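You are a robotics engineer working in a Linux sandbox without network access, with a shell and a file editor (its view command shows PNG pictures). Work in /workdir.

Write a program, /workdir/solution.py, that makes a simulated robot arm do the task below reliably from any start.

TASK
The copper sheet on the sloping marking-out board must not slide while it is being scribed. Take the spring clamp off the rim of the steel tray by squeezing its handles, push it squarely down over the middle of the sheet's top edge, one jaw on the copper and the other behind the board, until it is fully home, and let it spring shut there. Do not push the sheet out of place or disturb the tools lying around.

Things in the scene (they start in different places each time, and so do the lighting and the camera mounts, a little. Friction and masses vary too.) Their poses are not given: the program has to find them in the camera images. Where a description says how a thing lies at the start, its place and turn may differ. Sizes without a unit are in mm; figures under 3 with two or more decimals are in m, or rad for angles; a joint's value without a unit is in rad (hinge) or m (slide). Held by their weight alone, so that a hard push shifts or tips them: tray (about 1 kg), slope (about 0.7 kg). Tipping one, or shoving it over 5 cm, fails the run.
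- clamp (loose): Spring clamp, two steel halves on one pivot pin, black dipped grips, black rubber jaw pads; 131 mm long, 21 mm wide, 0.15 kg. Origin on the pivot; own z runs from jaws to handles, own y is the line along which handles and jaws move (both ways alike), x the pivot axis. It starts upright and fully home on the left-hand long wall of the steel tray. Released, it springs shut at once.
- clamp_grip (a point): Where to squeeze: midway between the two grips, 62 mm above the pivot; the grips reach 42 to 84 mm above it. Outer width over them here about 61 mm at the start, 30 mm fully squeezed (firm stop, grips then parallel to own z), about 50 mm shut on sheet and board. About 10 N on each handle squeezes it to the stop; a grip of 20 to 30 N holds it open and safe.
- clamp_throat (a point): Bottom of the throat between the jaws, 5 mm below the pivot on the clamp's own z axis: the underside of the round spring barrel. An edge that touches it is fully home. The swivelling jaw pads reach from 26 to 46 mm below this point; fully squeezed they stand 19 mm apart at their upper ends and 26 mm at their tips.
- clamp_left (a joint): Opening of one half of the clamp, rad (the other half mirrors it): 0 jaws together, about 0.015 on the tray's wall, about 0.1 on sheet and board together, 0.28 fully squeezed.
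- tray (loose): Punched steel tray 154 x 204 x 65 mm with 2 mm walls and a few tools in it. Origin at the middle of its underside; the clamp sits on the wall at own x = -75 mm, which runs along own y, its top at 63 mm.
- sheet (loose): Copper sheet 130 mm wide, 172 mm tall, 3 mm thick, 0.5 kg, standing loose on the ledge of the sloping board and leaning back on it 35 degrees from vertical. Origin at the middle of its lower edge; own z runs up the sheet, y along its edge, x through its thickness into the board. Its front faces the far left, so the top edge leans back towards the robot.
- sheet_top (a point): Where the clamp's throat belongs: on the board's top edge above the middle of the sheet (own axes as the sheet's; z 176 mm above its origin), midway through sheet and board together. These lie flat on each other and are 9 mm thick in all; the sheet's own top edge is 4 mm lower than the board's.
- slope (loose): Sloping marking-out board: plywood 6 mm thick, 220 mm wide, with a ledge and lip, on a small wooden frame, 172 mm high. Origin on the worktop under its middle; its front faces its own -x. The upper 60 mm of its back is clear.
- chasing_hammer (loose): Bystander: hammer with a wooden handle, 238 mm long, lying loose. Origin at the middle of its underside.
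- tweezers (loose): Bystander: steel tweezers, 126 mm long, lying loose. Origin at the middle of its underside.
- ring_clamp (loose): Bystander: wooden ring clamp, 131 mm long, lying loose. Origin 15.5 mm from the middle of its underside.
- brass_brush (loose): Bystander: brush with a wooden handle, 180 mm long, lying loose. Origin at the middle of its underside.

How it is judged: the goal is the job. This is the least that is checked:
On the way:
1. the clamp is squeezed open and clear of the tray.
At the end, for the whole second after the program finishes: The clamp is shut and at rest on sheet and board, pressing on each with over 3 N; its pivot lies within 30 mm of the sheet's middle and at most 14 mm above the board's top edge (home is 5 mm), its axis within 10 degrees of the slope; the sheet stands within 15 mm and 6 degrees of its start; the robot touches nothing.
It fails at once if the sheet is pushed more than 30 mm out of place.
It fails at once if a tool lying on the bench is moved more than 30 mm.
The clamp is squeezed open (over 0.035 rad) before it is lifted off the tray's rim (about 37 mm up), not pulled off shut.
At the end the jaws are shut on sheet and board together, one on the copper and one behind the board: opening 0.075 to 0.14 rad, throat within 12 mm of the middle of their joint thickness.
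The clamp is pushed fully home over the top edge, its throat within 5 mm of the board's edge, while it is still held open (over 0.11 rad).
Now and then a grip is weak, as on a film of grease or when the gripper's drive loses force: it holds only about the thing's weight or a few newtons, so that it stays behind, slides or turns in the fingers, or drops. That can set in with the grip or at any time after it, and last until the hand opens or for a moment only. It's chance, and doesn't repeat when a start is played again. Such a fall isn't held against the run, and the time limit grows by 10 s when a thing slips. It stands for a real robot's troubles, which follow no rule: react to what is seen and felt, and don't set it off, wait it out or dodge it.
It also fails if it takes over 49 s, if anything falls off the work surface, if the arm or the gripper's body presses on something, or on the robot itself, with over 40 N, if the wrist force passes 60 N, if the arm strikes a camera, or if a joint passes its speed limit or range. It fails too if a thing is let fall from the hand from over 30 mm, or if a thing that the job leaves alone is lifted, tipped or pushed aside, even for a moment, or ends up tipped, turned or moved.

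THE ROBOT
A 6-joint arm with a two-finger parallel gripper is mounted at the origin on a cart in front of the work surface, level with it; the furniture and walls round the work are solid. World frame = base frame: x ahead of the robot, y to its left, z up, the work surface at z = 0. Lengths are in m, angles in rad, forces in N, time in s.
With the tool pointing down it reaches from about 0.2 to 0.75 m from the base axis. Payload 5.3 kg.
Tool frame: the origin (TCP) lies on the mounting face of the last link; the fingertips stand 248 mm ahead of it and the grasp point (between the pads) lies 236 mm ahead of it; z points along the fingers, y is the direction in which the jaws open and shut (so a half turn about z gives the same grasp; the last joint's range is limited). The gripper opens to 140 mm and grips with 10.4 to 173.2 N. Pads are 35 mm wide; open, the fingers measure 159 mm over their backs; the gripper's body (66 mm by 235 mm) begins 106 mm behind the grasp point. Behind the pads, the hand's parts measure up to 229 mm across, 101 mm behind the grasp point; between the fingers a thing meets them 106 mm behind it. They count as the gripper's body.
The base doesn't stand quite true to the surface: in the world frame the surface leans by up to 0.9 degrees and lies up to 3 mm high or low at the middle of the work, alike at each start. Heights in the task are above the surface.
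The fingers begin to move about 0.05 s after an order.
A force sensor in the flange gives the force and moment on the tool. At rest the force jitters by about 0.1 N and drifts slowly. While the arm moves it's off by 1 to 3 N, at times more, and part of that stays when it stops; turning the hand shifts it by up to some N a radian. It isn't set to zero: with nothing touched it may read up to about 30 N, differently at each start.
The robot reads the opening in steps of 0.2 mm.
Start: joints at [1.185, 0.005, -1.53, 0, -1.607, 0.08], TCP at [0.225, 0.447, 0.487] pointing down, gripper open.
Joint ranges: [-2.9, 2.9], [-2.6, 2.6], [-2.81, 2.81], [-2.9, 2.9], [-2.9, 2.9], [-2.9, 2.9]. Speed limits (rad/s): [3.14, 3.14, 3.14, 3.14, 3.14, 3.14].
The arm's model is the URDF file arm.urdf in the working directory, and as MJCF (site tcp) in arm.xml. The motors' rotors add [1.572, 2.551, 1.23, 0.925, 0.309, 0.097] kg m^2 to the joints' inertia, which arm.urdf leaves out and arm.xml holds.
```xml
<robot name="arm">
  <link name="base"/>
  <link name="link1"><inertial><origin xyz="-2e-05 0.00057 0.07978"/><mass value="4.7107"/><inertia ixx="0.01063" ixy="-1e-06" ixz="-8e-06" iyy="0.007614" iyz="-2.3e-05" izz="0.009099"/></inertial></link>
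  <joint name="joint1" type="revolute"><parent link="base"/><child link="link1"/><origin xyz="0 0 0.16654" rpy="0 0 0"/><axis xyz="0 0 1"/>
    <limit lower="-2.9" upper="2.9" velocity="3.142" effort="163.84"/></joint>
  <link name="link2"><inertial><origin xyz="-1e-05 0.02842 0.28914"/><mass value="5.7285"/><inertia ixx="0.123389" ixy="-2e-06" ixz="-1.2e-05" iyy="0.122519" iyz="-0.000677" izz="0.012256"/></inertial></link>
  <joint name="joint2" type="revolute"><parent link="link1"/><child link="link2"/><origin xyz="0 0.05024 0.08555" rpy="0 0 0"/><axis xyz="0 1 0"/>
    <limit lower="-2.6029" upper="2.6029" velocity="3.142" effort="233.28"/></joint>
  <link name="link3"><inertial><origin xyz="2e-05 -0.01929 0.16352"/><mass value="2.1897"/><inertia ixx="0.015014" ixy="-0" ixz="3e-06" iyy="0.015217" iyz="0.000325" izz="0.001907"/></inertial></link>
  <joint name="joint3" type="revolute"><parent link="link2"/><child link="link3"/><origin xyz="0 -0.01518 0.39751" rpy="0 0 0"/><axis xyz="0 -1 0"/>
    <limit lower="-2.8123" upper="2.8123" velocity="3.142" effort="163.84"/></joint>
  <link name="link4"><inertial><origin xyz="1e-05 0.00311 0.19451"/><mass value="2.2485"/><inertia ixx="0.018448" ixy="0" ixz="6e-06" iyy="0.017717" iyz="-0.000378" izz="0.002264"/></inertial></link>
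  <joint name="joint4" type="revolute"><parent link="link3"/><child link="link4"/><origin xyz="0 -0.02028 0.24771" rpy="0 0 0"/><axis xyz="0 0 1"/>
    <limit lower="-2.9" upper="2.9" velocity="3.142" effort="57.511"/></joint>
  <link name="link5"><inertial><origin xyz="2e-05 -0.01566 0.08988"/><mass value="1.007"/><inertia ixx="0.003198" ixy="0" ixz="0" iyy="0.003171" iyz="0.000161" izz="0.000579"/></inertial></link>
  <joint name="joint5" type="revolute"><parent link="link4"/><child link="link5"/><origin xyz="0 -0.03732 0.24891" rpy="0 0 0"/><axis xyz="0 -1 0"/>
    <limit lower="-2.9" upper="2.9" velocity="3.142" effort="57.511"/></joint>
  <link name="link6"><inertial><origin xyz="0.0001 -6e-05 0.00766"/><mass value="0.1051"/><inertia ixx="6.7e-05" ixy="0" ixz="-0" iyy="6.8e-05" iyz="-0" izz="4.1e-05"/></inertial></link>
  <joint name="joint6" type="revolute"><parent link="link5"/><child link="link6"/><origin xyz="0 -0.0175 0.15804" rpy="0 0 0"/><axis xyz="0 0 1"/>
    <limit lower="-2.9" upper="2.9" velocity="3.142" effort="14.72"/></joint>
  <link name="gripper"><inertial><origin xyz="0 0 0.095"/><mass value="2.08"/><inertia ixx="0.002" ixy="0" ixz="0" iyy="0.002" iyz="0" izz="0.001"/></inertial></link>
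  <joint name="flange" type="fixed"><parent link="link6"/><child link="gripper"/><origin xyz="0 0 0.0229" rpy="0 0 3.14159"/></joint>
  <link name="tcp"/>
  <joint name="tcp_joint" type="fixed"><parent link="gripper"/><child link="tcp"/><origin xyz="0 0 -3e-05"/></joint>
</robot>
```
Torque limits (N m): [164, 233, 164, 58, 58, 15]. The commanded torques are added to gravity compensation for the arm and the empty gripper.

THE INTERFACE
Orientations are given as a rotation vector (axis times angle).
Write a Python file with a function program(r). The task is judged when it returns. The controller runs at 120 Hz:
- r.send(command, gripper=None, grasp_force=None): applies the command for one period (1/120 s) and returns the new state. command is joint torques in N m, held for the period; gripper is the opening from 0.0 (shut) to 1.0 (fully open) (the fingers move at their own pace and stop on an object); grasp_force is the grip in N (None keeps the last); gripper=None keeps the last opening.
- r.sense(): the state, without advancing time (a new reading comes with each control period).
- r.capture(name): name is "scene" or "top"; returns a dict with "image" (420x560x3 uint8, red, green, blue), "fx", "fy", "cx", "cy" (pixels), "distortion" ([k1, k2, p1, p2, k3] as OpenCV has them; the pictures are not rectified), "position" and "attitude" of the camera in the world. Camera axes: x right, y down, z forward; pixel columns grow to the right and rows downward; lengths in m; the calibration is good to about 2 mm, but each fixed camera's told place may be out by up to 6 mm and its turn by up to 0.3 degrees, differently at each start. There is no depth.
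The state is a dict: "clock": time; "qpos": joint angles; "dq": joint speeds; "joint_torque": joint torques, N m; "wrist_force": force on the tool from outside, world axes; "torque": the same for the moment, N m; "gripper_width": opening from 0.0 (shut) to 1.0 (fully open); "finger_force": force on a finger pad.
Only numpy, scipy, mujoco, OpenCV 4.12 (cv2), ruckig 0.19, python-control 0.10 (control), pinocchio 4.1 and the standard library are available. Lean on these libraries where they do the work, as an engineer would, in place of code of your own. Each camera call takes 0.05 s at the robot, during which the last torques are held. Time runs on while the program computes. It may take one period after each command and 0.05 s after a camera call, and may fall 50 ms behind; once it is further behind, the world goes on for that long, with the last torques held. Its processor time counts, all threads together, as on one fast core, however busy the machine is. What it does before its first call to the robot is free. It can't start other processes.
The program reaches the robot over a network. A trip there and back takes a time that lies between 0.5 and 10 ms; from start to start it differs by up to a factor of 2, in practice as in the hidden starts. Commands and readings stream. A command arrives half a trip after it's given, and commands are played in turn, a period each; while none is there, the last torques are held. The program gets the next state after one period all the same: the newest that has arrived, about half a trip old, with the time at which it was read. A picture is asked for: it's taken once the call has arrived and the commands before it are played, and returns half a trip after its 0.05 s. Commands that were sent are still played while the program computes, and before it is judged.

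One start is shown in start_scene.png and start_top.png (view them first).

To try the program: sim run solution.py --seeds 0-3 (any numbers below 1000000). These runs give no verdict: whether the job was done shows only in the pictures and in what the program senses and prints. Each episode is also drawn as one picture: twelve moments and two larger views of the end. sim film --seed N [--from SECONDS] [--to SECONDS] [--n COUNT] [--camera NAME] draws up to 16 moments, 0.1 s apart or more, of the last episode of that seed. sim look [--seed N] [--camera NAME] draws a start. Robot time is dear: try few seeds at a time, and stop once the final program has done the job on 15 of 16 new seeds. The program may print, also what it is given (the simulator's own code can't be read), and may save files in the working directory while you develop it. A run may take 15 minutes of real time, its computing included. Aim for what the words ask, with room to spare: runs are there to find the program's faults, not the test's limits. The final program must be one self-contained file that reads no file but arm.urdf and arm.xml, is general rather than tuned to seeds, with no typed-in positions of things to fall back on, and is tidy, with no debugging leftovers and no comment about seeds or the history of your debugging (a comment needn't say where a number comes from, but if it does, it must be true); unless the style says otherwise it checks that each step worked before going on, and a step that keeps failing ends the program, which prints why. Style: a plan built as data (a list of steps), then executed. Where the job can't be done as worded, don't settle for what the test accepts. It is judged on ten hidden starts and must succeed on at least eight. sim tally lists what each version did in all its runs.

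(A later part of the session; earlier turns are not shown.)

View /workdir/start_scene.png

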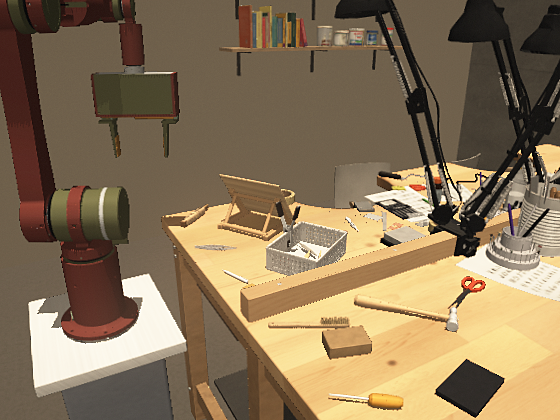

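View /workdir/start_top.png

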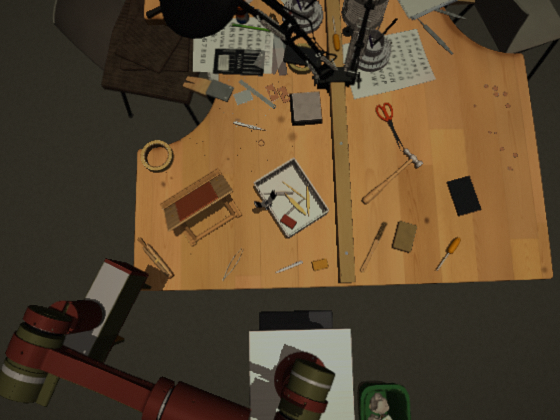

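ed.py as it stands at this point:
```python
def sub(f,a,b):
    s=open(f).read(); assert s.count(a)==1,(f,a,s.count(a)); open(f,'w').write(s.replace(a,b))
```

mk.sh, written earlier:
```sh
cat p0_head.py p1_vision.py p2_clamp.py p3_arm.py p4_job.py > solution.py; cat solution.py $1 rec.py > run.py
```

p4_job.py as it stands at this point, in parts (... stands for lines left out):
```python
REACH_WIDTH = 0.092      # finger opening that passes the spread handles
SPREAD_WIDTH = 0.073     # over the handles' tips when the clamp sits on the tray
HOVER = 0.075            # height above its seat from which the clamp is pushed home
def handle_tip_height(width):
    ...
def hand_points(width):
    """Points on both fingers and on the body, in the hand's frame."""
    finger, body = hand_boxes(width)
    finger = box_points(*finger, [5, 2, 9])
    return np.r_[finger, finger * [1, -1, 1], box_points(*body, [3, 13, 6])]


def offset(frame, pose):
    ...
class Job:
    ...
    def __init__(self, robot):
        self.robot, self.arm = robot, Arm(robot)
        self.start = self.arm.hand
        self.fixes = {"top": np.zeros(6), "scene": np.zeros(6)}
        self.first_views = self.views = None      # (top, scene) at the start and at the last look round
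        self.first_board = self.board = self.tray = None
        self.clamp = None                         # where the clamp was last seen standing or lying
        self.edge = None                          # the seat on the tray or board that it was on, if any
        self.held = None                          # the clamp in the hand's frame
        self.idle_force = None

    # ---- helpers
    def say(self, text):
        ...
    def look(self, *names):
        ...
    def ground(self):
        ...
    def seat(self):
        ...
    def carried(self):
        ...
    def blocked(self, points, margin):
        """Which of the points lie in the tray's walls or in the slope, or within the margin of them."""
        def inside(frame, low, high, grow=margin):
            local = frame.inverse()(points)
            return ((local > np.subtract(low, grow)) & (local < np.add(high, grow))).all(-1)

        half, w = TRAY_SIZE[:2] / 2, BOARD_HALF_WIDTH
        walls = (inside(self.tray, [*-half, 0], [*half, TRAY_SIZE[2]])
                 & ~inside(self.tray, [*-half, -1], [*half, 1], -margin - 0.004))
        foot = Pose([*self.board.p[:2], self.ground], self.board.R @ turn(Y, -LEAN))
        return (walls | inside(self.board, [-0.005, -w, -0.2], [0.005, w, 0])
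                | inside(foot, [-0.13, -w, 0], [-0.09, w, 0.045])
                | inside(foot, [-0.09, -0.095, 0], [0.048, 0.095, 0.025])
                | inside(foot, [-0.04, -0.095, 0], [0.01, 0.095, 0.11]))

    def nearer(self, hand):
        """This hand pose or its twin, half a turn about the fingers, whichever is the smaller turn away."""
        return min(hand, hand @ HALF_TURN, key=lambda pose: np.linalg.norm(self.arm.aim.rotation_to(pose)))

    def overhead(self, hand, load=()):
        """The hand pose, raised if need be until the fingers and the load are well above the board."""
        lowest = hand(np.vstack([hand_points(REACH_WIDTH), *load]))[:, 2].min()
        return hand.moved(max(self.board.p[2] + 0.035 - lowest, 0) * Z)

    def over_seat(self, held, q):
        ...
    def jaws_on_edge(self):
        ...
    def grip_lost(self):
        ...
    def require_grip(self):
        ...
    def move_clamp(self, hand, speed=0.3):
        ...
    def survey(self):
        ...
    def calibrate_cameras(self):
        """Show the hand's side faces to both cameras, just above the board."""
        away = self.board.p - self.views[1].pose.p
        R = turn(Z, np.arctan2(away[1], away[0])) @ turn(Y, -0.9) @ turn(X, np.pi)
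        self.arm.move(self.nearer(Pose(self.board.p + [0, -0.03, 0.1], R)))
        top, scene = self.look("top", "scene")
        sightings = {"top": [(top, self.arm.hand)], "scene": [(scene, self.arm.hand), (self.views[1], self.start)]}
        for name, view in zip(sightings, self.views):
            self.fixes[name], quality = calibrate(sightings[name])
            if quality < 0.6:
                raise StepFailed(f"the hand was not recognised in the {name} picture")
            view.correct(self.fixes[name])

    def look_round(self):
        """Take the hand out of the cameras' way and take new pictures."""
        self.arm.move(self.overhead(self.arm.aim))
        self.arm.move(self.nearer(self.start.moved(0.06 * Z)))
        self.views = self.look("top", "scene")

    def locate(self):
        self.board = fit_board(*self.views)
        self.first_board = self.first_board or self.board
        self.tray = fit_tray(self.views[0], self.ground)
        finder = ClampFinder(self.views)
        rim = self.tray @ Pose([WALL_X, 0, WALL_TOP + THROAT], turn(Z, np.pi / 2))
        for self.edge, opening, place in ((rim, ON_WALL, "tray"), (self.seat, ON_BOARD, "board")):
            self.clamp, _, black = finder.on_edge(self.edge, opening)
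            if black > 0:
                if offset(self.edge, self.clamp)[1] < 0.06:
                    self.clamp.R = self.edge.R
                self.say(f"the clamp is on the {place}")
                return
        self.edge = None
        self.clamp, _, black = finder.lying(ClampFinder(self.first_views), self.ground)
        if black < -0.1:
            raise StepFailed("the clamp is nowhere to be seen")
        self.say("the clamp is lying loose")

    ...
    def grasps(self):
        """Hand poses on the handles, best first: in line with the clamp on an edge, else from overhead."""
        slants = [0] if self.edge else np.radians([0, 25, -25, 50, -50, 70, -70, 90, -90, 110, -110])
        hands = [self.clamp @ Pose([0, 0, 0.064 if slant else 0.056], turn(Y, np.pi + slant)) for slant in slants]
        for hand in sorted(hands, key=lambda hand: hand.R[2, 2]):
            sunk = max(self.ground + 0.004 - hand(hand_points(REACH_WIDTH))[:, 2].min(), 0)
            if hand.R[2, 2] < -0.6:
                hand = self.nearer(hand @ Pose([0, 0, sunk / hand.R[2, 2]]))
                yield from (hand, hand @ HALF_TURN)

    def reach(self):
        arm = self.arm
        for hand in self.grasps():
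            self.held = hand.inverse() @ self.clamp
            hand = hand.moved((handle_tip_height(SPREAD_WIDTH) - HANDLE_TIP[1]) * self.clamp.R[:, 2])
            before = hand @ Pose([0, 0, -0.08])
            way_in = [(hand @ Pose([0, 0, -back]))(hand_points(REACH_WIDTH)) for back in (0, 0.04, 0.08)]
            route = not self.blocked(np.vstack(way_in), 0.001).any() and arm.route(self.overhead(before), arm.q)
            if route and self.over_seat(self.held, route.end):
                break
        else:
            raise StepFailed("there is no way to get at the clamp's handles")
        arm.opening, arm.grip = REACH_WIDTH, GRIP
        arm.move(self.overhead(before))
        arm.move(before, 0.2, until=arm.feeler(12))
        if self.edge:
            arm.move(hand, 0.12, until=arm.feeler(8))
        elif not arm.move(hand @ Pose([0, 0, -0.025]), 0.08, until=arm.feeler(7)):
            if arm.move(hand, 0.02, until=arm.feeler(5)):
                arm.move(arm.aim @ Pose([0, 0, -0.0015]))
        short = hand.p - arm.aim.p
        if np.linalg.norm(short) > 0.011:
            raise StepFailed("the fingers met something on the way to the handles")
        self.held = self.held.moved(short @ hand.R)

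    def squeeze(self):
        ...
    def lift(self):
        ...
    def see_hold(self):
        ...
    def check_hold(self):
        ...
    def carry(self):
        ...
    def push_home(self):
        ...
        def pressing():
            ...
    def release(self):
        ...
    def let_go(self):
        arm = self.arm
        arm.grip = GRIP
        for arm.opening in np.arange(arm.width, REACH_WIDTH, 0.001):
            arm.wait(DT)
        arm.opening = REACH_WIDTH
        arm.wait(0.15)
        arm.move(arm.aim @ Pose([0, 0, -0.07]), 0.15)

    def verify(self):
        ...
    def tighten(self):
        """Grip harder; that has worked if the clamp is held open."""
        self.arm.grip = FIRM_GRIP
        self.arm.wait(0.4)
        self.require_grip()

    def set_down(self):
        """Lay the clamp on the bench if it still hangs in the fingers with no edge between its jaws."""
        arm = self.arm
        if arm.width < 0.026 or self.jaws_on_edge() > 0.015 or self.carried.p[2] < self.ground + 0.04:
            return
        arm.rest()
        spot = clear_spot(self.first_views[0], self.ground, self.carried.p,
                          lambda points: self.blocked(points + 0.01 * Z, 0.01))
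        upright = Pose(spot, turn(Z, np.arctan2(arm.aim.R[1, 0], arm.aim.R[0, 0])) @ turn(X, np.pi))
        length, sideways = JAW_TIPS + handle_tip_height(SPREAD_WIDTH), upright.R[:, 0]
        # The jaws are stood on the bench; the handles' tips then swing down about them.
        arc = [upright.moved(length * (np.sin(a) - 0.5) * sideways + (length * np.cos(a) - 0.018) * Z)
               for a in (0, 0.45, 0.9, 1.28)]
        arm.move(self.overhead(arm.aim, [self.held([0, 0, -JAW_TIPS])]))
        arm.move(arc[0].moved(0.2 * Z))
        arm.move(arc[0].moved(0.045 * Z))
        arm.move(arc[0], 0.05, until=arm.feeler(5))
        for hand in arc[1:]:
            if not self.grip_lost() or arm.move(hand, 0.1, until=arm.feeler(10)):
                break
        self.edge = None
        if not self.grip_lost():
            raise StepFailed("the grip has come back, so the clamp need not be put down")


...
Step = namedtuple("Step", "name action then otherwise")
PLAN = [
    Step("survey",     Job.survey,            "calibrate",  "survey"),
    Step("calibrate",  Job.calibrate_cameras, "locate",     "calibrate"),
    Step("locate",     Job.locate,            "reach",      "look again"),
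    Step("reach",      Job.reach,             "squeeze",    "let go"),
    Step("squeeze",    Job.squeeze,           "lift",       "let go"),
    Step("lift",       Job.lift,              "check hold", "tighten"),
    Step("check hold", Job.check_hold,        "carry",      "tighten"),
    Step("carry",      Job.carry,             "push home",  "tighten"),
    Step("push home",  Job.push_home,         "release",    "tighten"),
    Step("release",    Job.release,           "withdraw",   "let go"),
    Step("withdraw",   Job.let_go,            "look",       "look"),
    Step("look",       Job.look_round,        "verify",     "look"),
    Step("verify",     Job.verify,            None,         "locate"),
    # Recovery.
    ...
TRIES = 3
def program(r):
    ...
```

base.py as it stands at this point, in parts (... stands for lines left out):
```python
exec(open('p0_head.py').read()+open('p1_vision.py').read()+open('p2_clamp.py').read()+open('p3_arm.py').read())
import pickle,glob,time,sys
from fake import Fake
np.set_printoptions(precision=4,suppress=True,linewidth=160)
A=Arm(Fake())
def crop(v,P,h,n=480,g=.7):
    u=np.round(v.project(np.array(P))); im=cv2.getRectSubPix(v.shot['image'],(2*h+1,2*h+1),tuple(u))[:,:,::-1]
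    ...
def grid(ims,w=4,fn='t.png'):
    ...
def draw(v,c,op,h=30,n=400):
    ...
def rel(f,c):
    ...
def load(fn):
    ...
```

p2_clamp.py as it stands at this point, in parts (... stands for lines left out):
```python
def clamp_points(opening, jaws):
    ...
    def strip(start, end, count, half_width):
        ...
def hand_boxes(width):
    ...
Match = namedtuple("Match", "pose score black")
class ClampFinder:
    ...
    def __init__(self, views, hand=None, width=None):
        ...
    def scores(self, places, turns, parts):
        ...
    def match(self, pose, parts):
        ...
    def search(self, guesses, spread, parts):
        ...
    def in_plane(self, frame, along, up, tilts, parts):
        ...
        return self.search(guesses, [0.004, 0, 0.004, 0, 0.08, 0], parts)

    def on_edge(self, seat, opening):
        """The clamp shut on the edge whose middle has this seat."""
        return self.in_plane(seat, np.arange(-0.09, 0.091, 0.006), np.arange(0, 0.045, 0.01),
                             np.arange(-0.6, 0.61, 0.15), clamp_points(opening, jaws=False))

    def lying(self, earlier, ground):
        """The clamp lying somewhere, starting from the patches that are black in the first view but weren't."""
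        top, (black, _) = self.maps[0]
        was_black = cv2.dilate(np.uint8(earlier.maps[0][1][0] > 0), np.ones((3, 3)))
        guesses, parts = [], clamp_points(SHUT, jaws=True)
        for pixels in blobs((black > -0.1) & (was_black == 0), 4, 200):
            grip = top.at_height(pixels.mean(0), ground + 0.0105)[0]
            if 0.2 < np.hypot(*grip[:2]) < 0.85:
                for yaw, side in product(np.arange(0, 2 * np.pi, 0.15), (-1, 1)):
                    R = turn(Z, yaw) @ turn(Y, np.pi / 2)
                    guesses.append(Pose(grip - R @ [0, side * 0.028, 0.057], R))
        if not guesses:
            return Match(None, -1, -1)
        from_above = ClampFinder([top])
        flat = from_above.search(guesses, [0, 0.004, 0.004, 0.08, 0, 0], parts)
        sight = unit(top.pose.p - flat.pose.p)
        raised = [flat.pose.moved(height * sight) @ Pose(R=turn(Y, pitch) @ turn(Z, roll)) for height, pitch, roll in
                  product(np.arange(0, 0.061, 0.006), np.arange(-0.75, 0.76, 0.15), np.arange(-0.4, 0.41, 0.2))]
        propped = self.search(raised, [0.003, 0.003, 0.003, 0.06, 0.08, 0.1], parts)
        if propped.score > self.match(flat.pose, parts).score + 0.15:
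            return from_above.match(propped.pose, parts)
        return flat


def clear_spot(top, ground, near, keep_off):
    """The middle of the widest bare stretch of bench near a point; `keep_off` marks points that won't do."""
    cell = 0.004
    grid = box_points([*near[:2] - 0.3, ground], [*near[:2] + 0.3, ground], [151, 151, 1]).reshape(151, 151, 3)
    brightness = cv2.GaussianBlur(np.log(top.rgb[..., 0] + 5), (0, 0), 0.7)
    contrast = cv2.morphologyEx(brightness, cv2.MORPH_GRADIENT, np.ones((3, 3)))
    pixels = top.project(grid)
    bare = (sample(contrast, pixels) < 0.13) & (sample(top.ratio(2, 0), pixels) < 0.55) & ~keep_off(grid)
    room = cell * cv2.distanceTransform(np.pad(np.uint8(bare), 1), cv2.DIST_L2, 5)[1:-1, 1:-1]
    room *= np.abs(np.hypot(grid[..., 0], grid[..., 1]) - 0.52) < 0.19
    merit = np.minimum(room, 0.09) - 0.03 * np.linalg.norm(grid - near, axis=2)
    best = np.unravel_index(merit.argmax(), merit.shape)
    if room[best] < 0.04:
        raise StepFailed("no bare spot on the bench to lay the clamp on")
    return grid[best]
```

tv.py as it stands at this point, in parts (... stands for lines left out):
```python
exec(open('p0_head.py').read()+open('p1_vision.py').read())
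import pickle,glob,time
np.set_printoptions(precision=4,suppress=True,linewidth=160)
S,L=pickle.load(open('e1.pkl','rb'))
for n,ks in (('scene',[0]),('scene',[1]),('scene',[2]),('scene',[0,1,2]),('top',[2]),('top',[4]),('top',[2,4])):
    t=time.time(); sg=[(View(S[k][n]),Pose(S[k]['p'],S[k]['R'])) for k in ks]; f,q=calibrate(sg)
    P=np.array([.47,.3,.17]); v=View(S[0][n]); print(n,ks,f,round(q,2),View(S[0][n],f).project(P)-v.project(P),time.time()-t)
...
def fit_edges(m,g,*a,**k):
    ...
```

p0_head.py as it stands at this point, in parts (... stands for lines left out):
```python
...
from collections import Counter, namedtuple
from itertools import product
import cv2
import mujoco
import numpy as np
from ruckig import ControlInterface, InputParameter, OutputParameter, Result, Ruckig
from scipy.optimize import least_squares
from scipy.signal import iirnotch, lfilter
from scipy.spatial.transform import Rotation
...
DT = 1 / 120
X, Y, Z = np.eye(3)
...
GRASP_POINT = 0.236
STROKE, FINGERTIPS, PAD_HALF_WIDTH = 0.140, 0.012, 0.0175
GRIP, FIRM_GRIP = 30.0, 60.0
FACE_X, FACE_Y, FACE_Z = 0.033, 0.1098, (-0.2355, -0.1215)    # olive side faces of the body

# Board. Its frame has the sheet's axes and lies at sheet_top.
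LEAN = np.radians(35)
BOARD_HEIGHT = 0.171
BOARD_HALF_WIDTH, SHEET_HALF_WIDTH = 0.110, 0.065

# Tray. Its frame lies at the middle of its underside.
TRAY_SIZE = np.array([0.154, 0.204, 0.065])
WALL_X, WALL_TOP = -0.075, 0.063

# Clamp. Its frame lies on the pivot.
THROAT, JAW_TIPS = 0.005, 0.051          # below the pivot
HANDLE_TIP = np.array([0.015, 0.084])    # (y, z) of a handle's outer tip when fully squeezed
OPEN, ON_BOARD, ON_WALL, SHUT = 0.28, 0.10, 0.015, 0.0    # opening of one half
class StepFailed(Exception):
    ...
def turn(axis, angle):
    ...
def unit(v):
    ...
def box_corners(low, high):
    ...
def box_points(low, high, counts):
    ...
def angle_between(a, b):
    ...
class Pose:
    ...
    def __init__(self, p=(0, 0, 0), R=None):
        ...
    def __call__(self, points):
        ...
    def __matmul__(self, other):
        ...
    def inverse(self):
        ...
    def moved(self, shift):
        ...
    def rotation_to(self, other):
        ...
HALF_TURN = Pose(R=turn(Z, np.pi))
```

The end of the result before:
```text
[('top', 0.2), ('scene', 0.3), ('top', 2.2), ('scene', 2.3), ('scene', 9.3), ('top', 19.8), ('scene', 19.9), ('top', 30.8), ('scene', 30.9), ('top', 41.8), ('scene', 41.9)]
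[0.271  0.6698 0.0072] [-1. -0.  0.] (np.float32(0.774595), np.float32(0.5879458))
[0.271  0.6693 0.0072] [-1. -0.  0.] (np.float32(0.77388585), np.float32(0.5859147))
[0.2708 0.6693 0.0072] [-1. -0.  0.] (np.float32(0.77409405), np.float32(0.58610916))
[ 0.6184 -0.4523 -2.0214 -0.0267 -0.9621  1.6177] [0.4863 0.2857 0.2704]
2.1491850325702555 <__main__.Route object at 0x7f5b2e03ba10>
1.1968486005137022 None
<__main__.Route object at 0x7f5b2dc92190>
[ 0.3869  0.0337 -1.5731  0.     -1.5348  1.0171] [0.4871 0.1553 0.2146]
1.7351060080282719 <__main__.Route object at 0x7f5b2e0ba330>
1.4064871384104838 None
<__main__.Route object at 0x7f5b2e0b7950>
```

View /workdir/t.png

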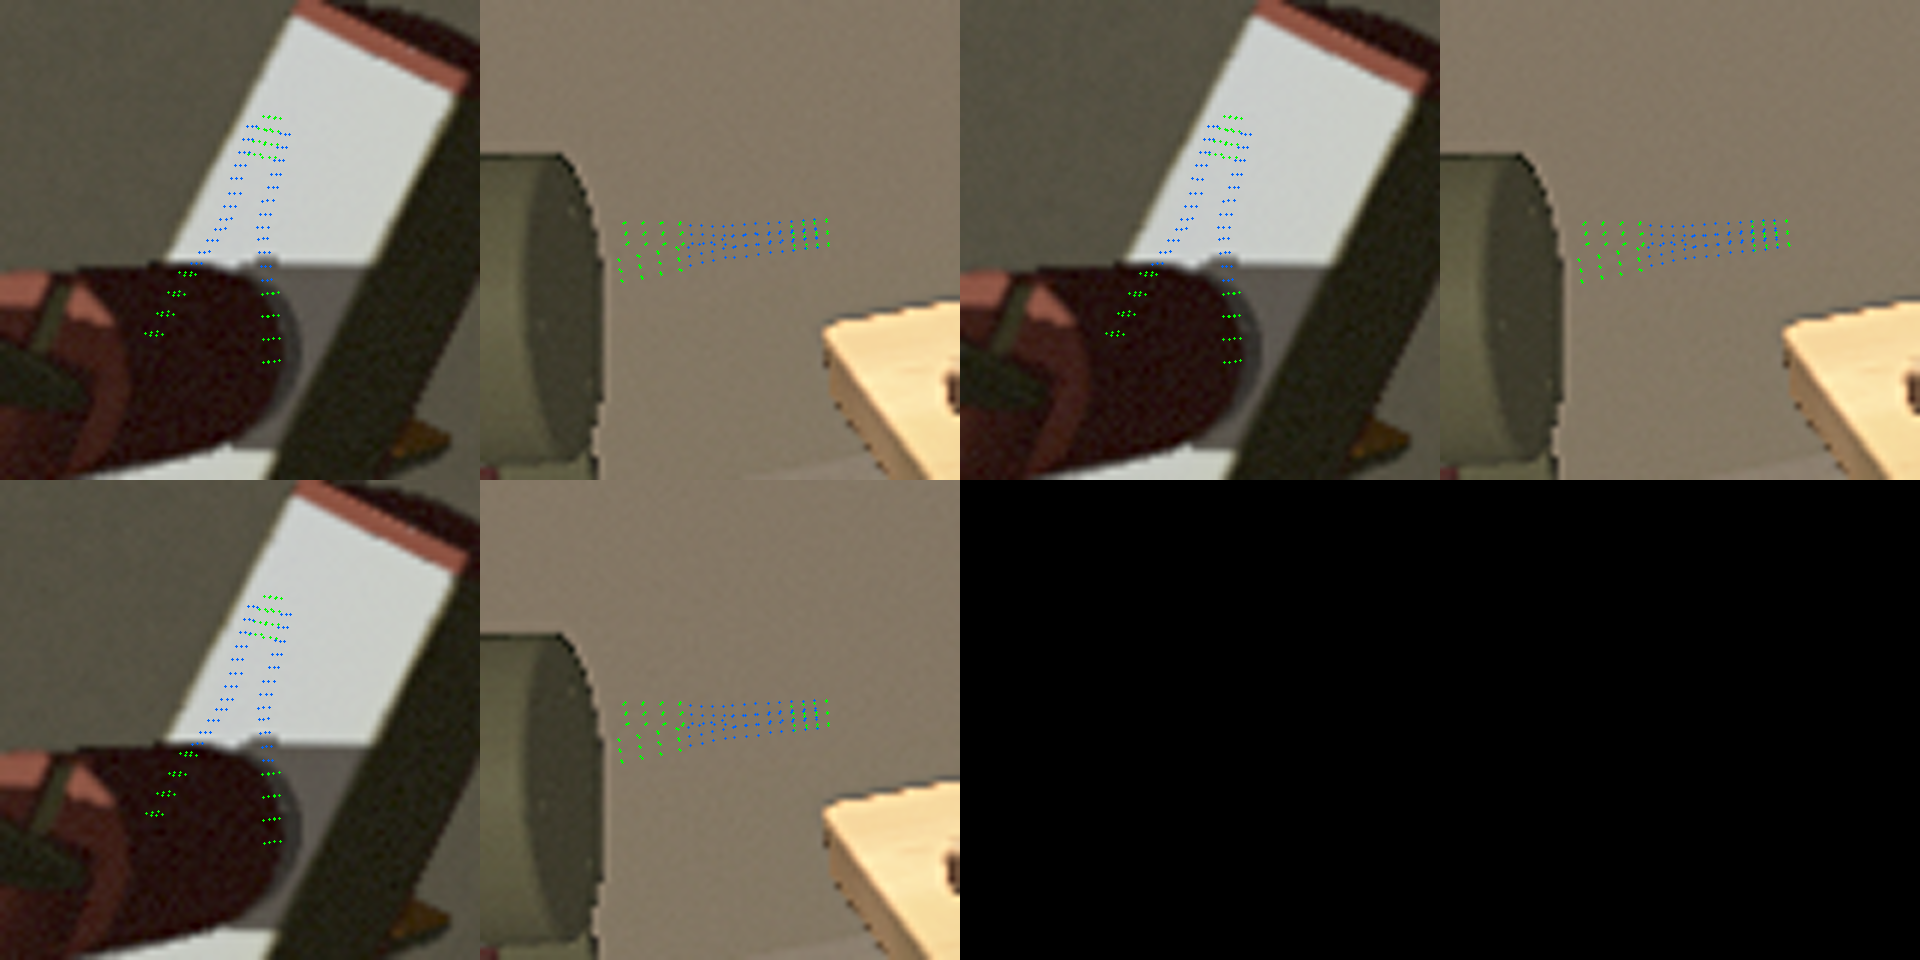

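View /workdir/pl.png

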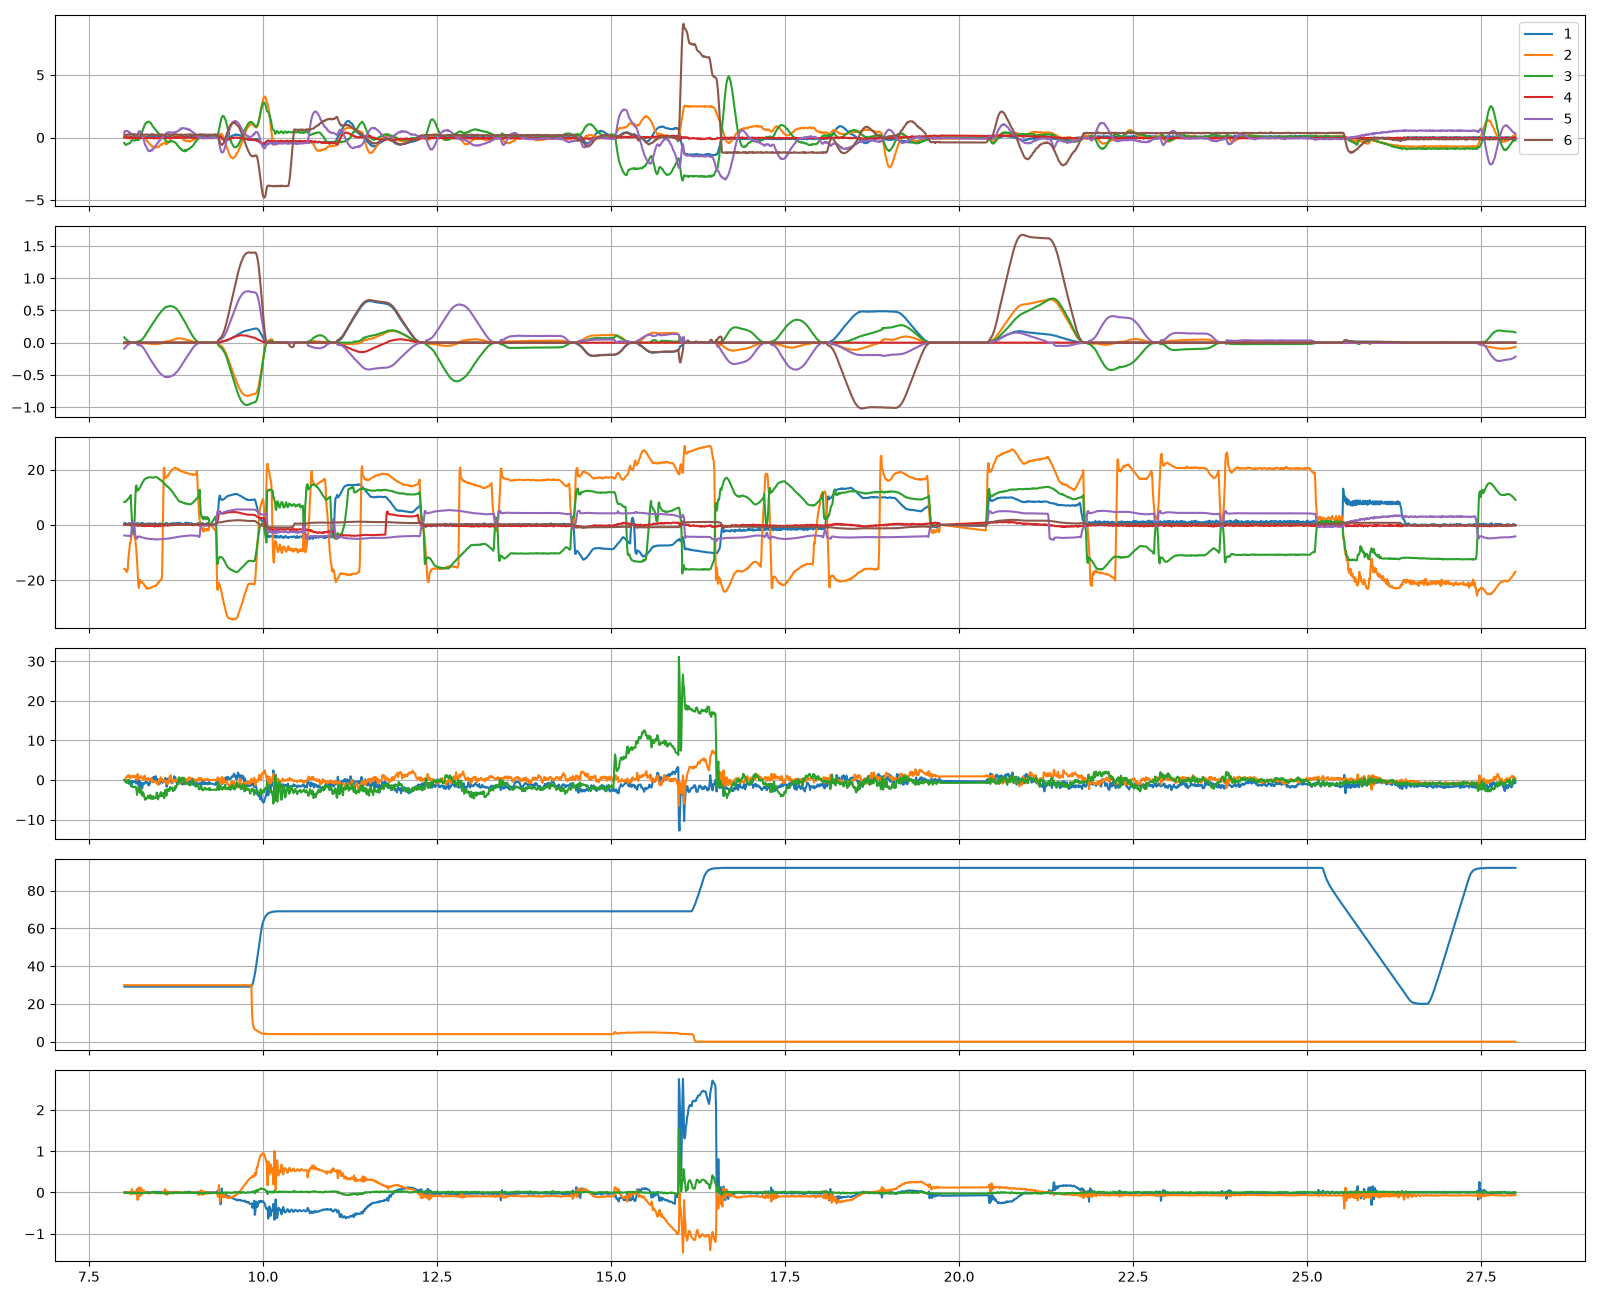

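```bash
cd /workdir; python - <<'E'
from ed import sub
sub('p4_job.py','''    def nearer(self, hand):
        """This hand pose or its twin, half a turn about the fingers, whichever is the smaller turn away."""
        return min(hand, hand @ HALF_TURN, key=lambda pose: np.linalg.norm(self.arm.aim.rotation_to(pose)))
''','''    def twins(self, hand):
        """This hand pose and the one half a turn about the fingers from it, the easier to get to first."""
        def effort(pose):
            route = self.arm.route(pose, self.arm.q)
            return abs(route.twist) + 0.5 * abs(route.end[5]) if route else np.inf

        return sorted([hand, hand @ HALF_TURN], key=effort)
''')
sub('p4_job.py','self.nearer(Pose(self.board.p + [0, -0.03, 0.1], R)))','self.twins(Pose(self.board.p + [0, -0.03, 0.1], R))[0])')
sub('p4_job.py','self.nearer(self.start.moved(0.06 * Z)))','self.twins(self.start.moved(0.06 * Z))[0])')
sub('p4_job.py','''                hand = self.nearer(hand @ Pose([0, 0, sunk / hand.R[2, 2]]))
                yield from (hand, hand @ HALF_TURN)
''','''                yield from self.twins(hand @ Pose([0, 0, sunk / hand.R[2, 2]]))
''')
sub('p4_job.py','''        self.arm.wait(0.4)
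''','''        self.arm.wait(0.3)
        self.arm.wait(0.5, until=lambda: self.arm.width < 0.026 or self.arm.state["finger_force"] > 0.5)
''')
s=open('p4_job.py').read()
a=s.index("        spot = clear_spot("); b=s.index("        arm.move(self.overhead(arm.aim, [self.held([0, 0, -JAW_TIPS])]))\n        arm.move(arc")
s=s[:a]+'''        spot = bare_spot(self.first_views[0], self.ground, self.carried.p,
                         lambda points: self.blocked(points + 0.01 * Z, 0.01))
        length, sideways = JAW_TIPS + handle_tip_height(SPREAD_WIDTH), spot.R[:, 0]
        upright = self.twins(spot @ Pose([0, 0, 0.2], turn(X, np.pi)))[0].moved(-0.2 * Z)
        # The jaws are stood on the bench; the handles' tips then swing down about them.
        arc = [upright.moved(length * (np.sin(a) - 1) * sideways + (length * np.cos(a) - 0.018) * Z)
               for a in (0, 0.45, 0.9, 1.25)]
'''+s[b:]
s=s.replace("arm.move(arc[0].moved(0.2 * Z))\n        arm.move(arc[0].moved(0.045 * Z))","arm.move(arc[0].moved(0.2 * Z))\n        arm.move(arc[0].moved(0.035 * Z))")
s=s.replace("arm.move(hand, 0.1, until=arm.feeler(10))","arm.move(hand, 0.1, until=arm.feeler(12))")
open('p4_job.py','w').write(s)

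s=open('p2_clamp.py').read()
a=s.index("def clear_spot")
s=s[:a]+'''def bare_spot(top, ground, near, keep_off):
    """A frame on bare bench with room for the open fingers round its origin and for the clamp along its -x."""
    brightness = cv2.GaussianBlur(np.log(top.rgb[..., 0] + 5), (0, 0), 0.7)
    contrast = cv2.morphologyEx(brightness, cv2.MORPH_GRADIENT, np.ones((3, 3)))
    cell, count = 0.005, 201
    corner = np.array([near[0] - 0.5, near[1] - 0.5, ground])
    grid = box_points(corner, corner + [1, 1, 0], [count, count, 1]).reshape(count, count, 3)
    pixels = top.project(grid)
    taken = keep_off(grid) | (sample(contrast, pixels) > 0.15) | (sample(top.ratio(2, 0), pixels) > 0.55)
    around = np.dstack([*np.mgrid[-30:31, -30:31] * cell, np.zeros((61, 61))])
    beyond_reach = np.abs(np.hypot(grid[..., 0], grid[..., 1]) - 0.52) > 0.19
    spots = []
    for yaw in np.arange(0, 2 * np.pi, np.pi / 8):
        x, y, _ = np.moveaxis(around @ turn(Z, yaw), -1, 0)
        needed = ((np.abs(x + 0.01) < 0.04) & (np.abs(y) < 0.065)) | ((np.abs(x + 0.07) < 0.075) & (np.abs(y) < 0.03))
        clutter = cv2.filter2D(np.float32(taken), -1, np.float32(needed))
        cost = clutter + 25 * np.linalg.norm(grid - near, axis=2) + 1000 * beyond_reach
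        best = np.unravel_index(cost.argmin(), cost.shape)
        spots.append((cost[best], clutter[best], Pose(grid[best], turn(Z, yaw))))
    _, clutter, spot = min(spots, key=lambda entry: entry[0])
    if clutter > 40:
        raise StepFailed("there is no bare spot on the bench to lay the clamp on")
    return spot

'''
s=s.replace('''    def lying(self, earlier, ground):
        """The clamp lying somewhere, starting from the patches that are black in the first view but weren't."""
        top, (black, _) = self.maps[0]
        was_black = cv2.dilate(np.uint8(earlier.maps[0][1][0] > 0), np.ones((3, 3)))
        guesses, parts = [], clamp_points(SHUT, jaws=True)
        for pixels in blobs((black > -0.1) & (was_black == 0), 4, 200):
            grip = top.at_height(pixels.mean(0), ground + 0.0105)[0]
            if 0.2 < np.hypot(*grip[:2]) < 0.85:
''','''    def lying(self, earlier_top, ground, near):
        """The clamp lying somewhere near a point, starting from the patches that have turned black from above."""
        top, (black, _) = self.maps[0]
        darkened = top.rgb.max(2) < 0.7 * earlier_top.rgb.max(2)
        guesses, parts = [], clamp_points(SHUT, jaws=True)
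        for pixels in blobs((black > -0.1) & darkened, 4, 200):
            grip = top.at_height(pixels.mean(0), ground + 0.0105)[0]
            if np.linalg.norm((grip - near)[:2]) < 0.25:
''')
open('p2_clamp.py','w').write(s)
sub('p4_job.py','finder.lying(ClampFinder(self.first_views), self.ground)','finder.lying(self.first_views[0], self.ground, self.let_go_at)')
sub('p4_job.py','''        self.idle_force = None

''','''        self.let_go_at = self.start.p             # where the fingers last parted with it
        self.idle_force = None

''')
sub('p4_job.py','''        arm.grip = GRIP
        for arm.opening in np.arange''','''        arm.grip = GRIP
        self.let_go_at = self.carried.p if self.held else arm.aim.p
        for arm.opening in np.arange''')
E
sh mk.sh; cat > t4.py <<'E'
exec(open('base.py').read()+open('p4_job.py').read())
S,L,H,V,ft,fs=load(glob.glob('logs/016*')[0])
b=fit_board(V[0],V[1]); g=b.p[2]-BOARD_HEIGHT; ims=[]
t=time.time(); m=ClampFinder(V[5:7]).lying(V[0],g,np.array([.45,.25,0])); print(time.time()-t,m.pose.p,m.pose.R[2],m[1:]); ims+=[draw(V[5],m.pose,0,40,480),draw(V[6],m.pose,0,40,480)]
for f in sorted(glob.glob('logs/*'))[1:11]:
    S,L,H,V,ft,fs=load(f); j=Job(Fake()); j.board=fit_board(V[0],V[1]); j.tray=fit_tray(V[0],j.ground); t=time.time()
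    s=bare_spot(V[0],j.ground,np.array([.52,.2,.25]),lambda p:j.blocked(p+.01*Z,.01)); print(s.p,time.time()-t)
    im=V[0].shot['image'][:,:,::-1].copy()
    for u in np.r_[clamp_points(0,True)[0],clamp_points(0,True)[1]]:
        p=V[0].project(s([u[2]-.077,u[1],0])); im[int(p[1]),int(p[0])]=(0,255,0)
    ims.append(cv2.resize(im[50:350,120:420],(480,480)))
grid(ims)
E
python t4.py
```

View /workdir/t.png

```text
0.30722570419311523 [0.416  0.2927 0.0138] [-0.9476  0.3132  0.0633] (np.float32(0.27109057), np.float32(0.35957235))
[ 0.475  0.17  -0.004] 0.26131200790405273
[ 0.485   0.205  -0.0031] 0.2520782947540283
[ 0.375   0.31   -0.0033] 0.254702091217041
[ 0.46   0.215 -0.005] 0.2506570816040039
[ 0.465   0.155  -0.0037] 0.2583959102630615
[ 0.52    0.2    -0.0043] 0.25516676902770996
[ 0.585   0.245  -0.0043] 0.2542080879211426
[ 0.445   0.165  -0.0032] 0.25870203971862793
[ 0.52    0.2    -0.0047] 0.2529280185699463
[ 0.63    0.205  -0.0044] 0.2519989013671875
```

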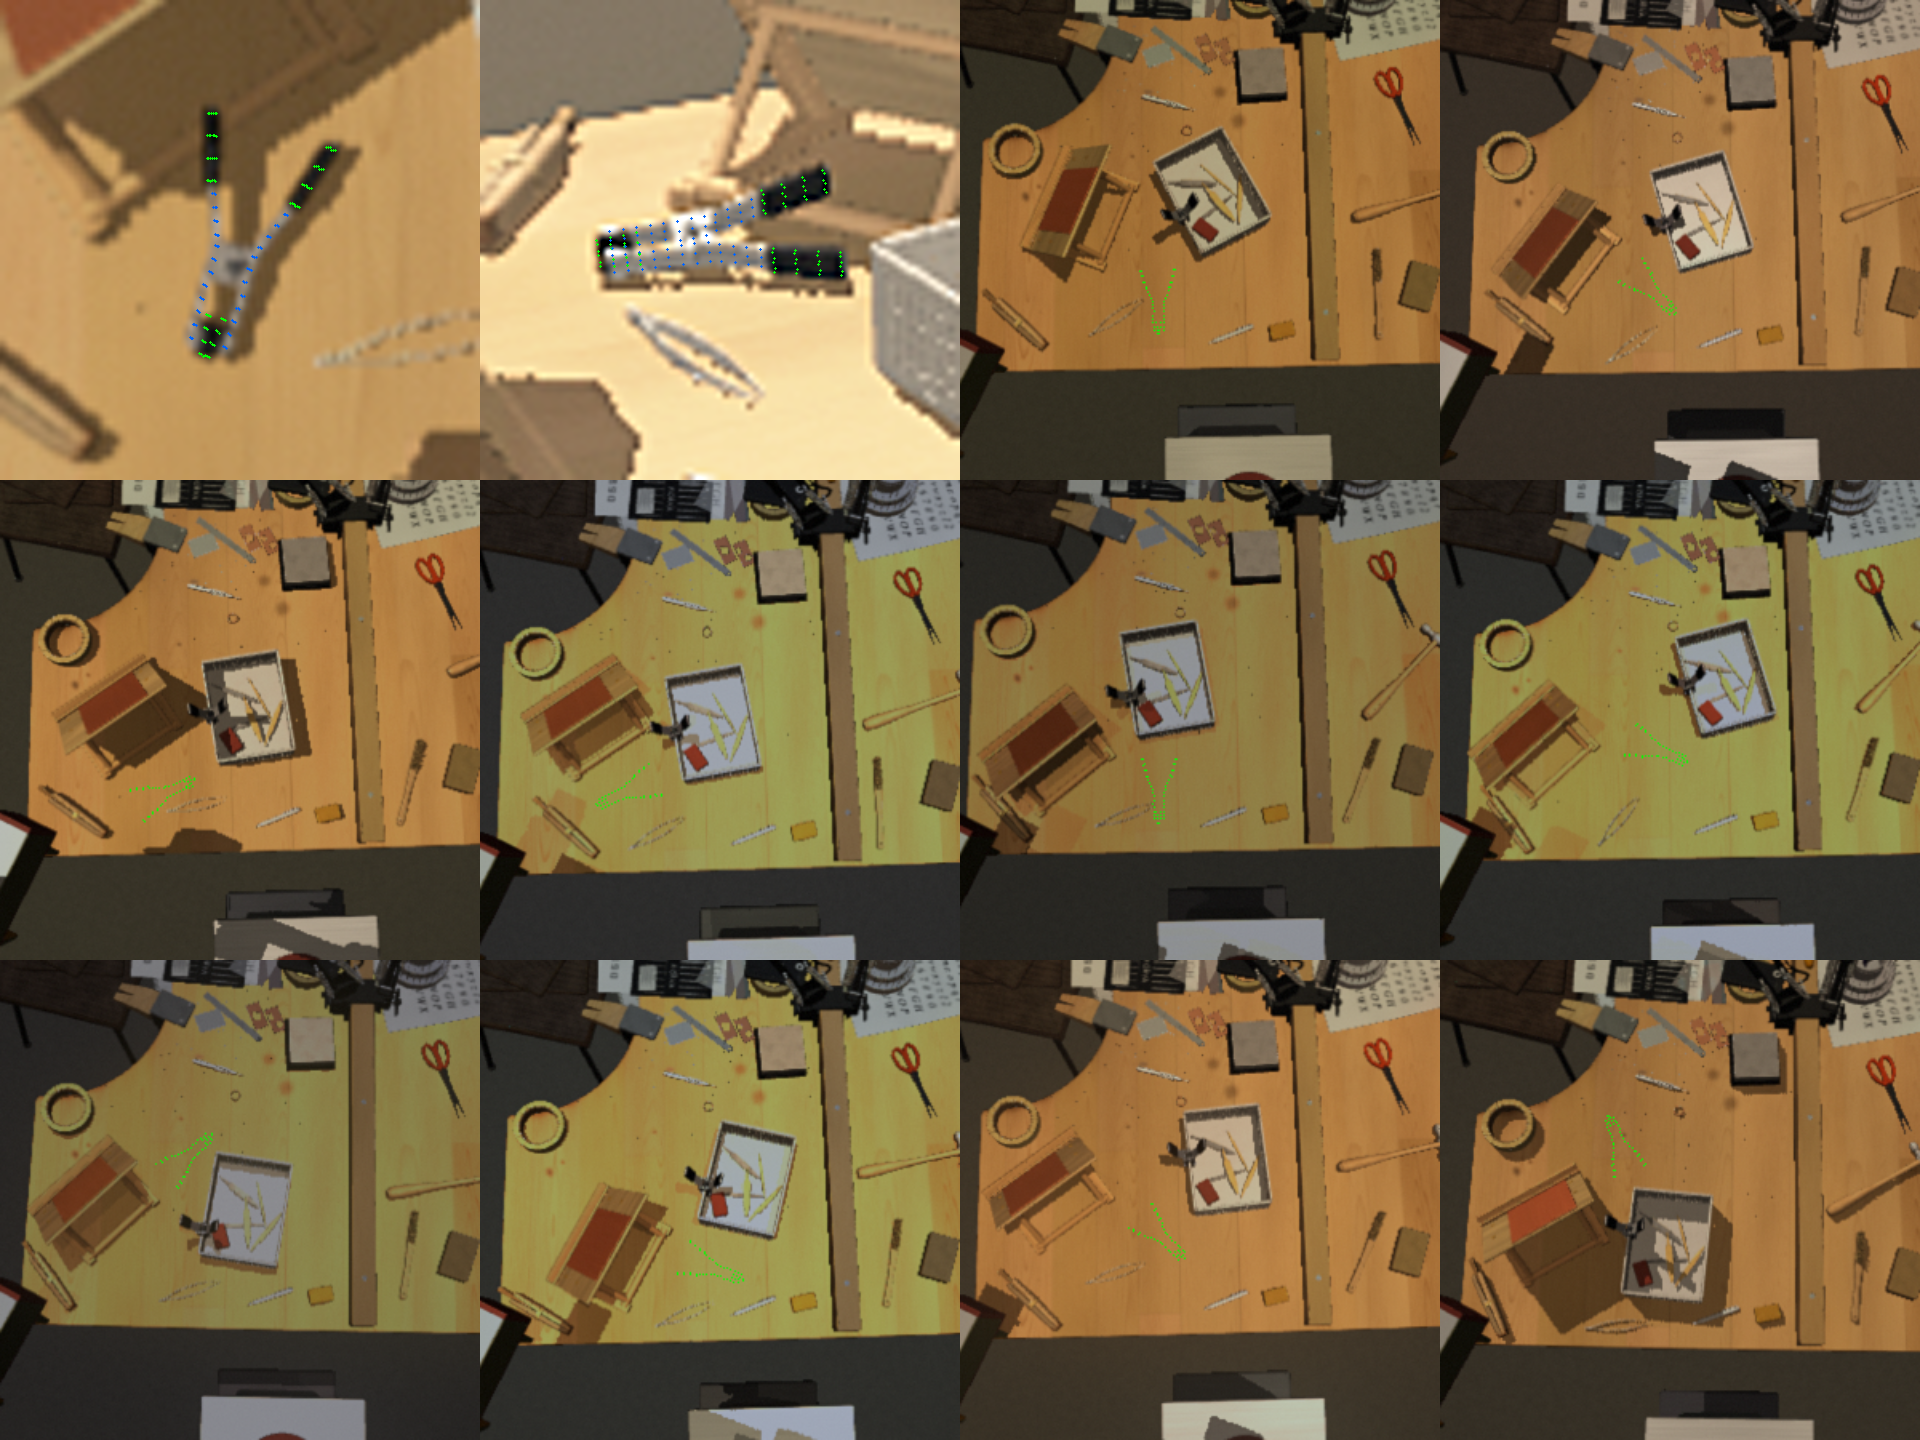

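```bash
cd /workdir; python - <<'E'
from ed import sub
sub('p2_clamp.py','np.log(top.rgb[..., 0] + 5)','np.log(top.channel([0, 1, 1]) + 10)')
sub('p2_clamp.py','''    taken = keep_off(grid) | (sample(contrast, pixels) > 0.15) | (sample(top.ratio(2, 0), pixels) > 0.55)
''','''    solid, tall = blocked(grid + 0.01 * Z), blocked(grid + 0.11 * Z) | blocked(grid + 0.15 * Z)
    taken = 3 * solid + (sample(contrast, pixels) > 0.15) + (sample(top.ratio(2, 0), pixels) > 0.55)
''')
sub('p2_clamp.py','near, keep_off):','near, blocked):')
sub('p2_clamp.py','''        clutter = cv2.filter2D(np.float32(taken), -1, np.float32(needed))
''','''        under_body = (np.abs(x + 0.02) < 0.06) & (np.abs(y) < 0.125)
        clutter = (cv2.filter2D(np.float32(taken), -1, np.float32(needed))
                   + cv2.filter2D(np.float32(50 * tall), -1, np.float32(under_body)))
''')
sub('p4_job.py','''        spot = bare_spot(self.first_views[0], self.ground, self.carried.p,
                         lambda points: self.blocked(points + 0.01 * Z, 0.01))''','''        spot = bare_spot(self.first_views[0], self.ground, self.carried.p, lambda points: self.blocked(points, 0.01))''')
s=open('p4_job.py').read()
a=s.index("        def inside(frame"); b=s.index("    def twins")
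s=s[:a]+'''        def inside(frame, boxes, grow=margin):
            local = frame.inverse()(points)
            local[..., 1] = np.abs(local[..., 1])
            return np.any([((local > np.subtract(low, grow)) & (local < np.add(high, grow))).all(-1)
                           for low, high in boxes], axis=0)

        x, y, z = TRAY_SIZE * [0.5, 0.5, 1]
        walls = (inside(self.tray, [([-x, -y, 0], [x, y, z])])
                 & ~inside(self.tray, [([-x, -y, -1], [x, y, 1])], -margin - 0.004))
        foot = Pose([*self.board.p[:2], self.ground], self.board.R @ turn(Y, -LEAN))
        return walls | inside(self.board, BOARD_BOXES) | inside(foot, FRAME_BOXES)

'''+s[b:]
s=s.replace("box_points(*body, [3, 13, 6])","box_points(*body, [7, 25, 6])").replace("[5, 2, 9]","[5, 2, 13]")
s=s.replace('''                yield from self.twins(hand @ Pose([0, 0, sunk / hand.R[2, 2]]))
''','''                for shallower in [0] if self.edge else [0, 0.007]:
                    yield hand @ Pose([0, 0, sunk / hand.R[2, 2] - shallower])
''')
a=s.index("    def reach(self)"); b=s.index("        arm.opening, arm.grip = REACH_WIDTH")
s=s[:a]+'''    def choose_grasp(self):
        """The first grasp that is clear of tray and slope and from which the clamp can be brought to its seat."""
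        points = hand_points(REACH_WIDTH)
        spread = (handle_tip_height(SPREAD_WIDTH) - HANDLE_TIP[1]) * self.clamp.R[:, 2]
        for grasp in self.grasps():
            way_in = [(grasp.moved(spread) @ Pose([0, 0, -back]))(points) for back in (0, 0.03, 0.055, 0.08)]
            if not self.blocked(np.vstack(way_in), 0.001).any():
                for hand in self.twins(grasp):
                    held = hand.inverse() @ self.clamp
                    route = self.arm.route(self.overhead(hand @ Pose([0, 0, -0.08])), self.arm.q)
                    if route and self.over_seat(held, route.end):
                        return hand.moved(spread), held
        raise StepFailed("there is no way to get at the clamp's handles")

    def reach(self):
        arm = self.arm
        hand, self.held = self.choose_grasp()
        before = hand @ Pose([0, 0, -0.08])
'''+s[b:]
open('p4_job.py','w').write(s)
sub('p0_head.py','''BOARD_HALF_WIDTH, SHEET_HALF_WIDTH = 0.110, 0.065
''','''SHEET_HALF_WIDTH = 0.065
# The slope's solid parts as (low, high) corners, mirrored in y: the board and its batten in the board's frame;
# ledge, rails and struts in a level frame on the bench under it.
BOARD_BOXES = [([-0.005, -0.11, -0.2], [0.005, 0.11, 0]), ([0, -0.095, -0.2], [0.025, 0.095, -0.06])]
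FRAME_BOXES = [([-0.13, -0.11, 0], [-0.09, 0.11, 0.045]), ([0.025, -0.095, 0], [0.044, 0.095, 0.018]),
               ([-0.09, 0.07, 0], [0.048, 0.095, 0.018]), ([0, 0.06, 0], [0.04, 0.08, 0.065]),
               ([-0.06, 0.06, 0.05], [0.005, 0.08, 0.115])]
''')
E
sed -i 's/j.blocked(p+.01\*Z,.01)/j.blocked(p,.01)/' t4.py; python t4.py
cat > modes.txt <<'E'
{289233:('drop early',1.6,.35,.09),275785:('weak in carry',2.8,99,.071),290985:('drop',2.9,.35,.09),291390:('weak in push',5.9,99,.069)}
E
sh mk.sh inj.py; time sim run run.py --seeds 1-4 | grep -v -e printed
```

```text
0.32713985443115234 [0.416  0.2927 0.0138] [-0.9476  0.3132  0.0633] (np.float32(0.27109057), np.float32(0.35957235))
[ 0.475  0.175 -0.004] 0.48371100425720215
[ 0.485   0.205  -0.0031] 0.4891045093536377
[ 0.565  -0.22   -0.0033] 0.4866814613342285
[ 0.45   0.215 -0.005] 0.4776589870452881
[ 0.45    0.17   -0.0037] 0.48461079597473145
[ 0.52    0.2    -0.0043] 0.4790325164794922
[ 0.615   0.24   -0.0043] 0.46822333335876465
[ 0.445   0.165  -0.0032] 0.4699394702911377
[ 0.52    0.2    -0.0047] 0.4783213138580322
[ 0.665   0.135  -0.0044] 0.4783802032470703
seed 1: ran (46.45 s, 2.82 s of it while the program computed)
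  peaks (forces smoothed over 0.04 s; joint_speed as a share of its limit): {'wrist_N': 7.79, 'joint_speed': 0.49}
    289233 ('drop early', 1.6, 0.35, 0.09)
      2.3 s  the clamp is on the tray
      9.1 s  'lift' failed: the clamp is not held open: the fingers are 82 mm apart
      9.5 s  'tighten' failed: the clamp is not held open: the fingers are 25 mm apart
     13.3 s  the clamp is lying loose
     18.1 s  'reach' failed: the fingers met something on the way to the handles
     22.6 s  the clamp is lying loose
     27.1 s  'reach' failed: the fingers met something on the way to the handles
     31.4 s  the clamp is lying loose
     39.3 s  'squeeze' failed: the clamp is not held open: the fingers are 20 mm apart
     44.5 s  the clamp is lying loose
     44.5 s  'reach' failed: there is no way to get at the clamp's handles
     45.1 s  giving up, as 'reach' has failed 3 times
    logs/020_289233.pkl
seed 2: stopped at 49.00 s: out of time (49.0 s, 2.53 s of it while the program computed)
  peaks (forces smoothed over 0.04 s; joint_speed as a share of its limit): {'wrist_N': 10.66, 'joint_speed': 0.55}
    275785 ('weak in carry', 2.8, 99, 0.071)
      2.2 s  the clamp is on the tray
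     10.3 s  'carry' failed: the clamp is not held open: the fingers are 69 mm apart
     10.6 s  'tighten' failed: the clamp is not held open: the fingers are 71 mm apart
     20.7 s  the clamp is lying loose
     27.7 s  'squeeze' failed: the clamp is not held open: the fingers are 20 mm apart
     31.7 s  the clamp is lying loose
     39.3 s  'squeeze' failed: the clamp is not held open: the fingers are 20 mm apart
     43.9 s  the clamp is lying loose
    logs/019_275785.pkl
seed 3: ran (17.8 s, 2.27 s of it while the program computed)
  peaks (forces smoothed over 0.04 s; joint_speed as a share of its limit): {'wrist_N': 5.59, 'joint_speed': 0.57}
    290985 ('drop', 2.9, 0.35, 0.09)
      2.1 s  the clamp is on the tray
     10.2 s  'carry' failed: the clamp is not held open: the fingers are 87 mm apart
     10.6 s  'tighten' failed: the clamp is not held open: the fingers are 25 mm apart
     14.0 s  'locate' failed: the clamp is nowhere to be seen
     14.8 s  'locate' failed: the clamp is nowhere to be seen
     15.6 s  'locate' failed: the clamp is nowhere to be seen
     16.5 s  giving up, as 'locate' has failed 3 times
    logs/017_290985.pkl
seed 4: ran (33.46 s, 1.27 s of it while the program computed)
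  peaks (forces smoothed over 0.04 s; joint_speed as a share of its limit): {'wrist_N': 4.19, 'joint_speed': 0.54}
    291390 ('weak in push', 5.9, 99, 0.069)
      2.2 s  the clamp is on the tray
     13.2 s  'push home' failed: the clamp is not held open: the fingers are 46 mm apart
     14.1 s  'tighten' failed: the clamp is not held open: the fingers are 69 mm apart
     17.3 s  the clamp is on the board
     27.7 s  pushed home with 5.3 N, -3.3 mm from where the edge was seen
     29.0 s  the handles came to rest 59 mm apart
     31.9 s  the clamp is seen -1 mm from the middle, -2 mm from home, 2 degrees askew; the sheet has moved 0.1 mm
     31.9 s  done
    logs/018_291390.pkl
seed 1 drawn, picture: /workdir/pics/film_31_1.png
seed 2 drawn, picture: /workdir/pics/film_31_2.png
seed 3 drawn, picture: /workdir/pics/film_31_3.png
seed 4 drawn, picture: /workdir/pics/film_31_4.png
4 run

real	2m8.982s
user	0m0.039s
sys	0m0.012s
```

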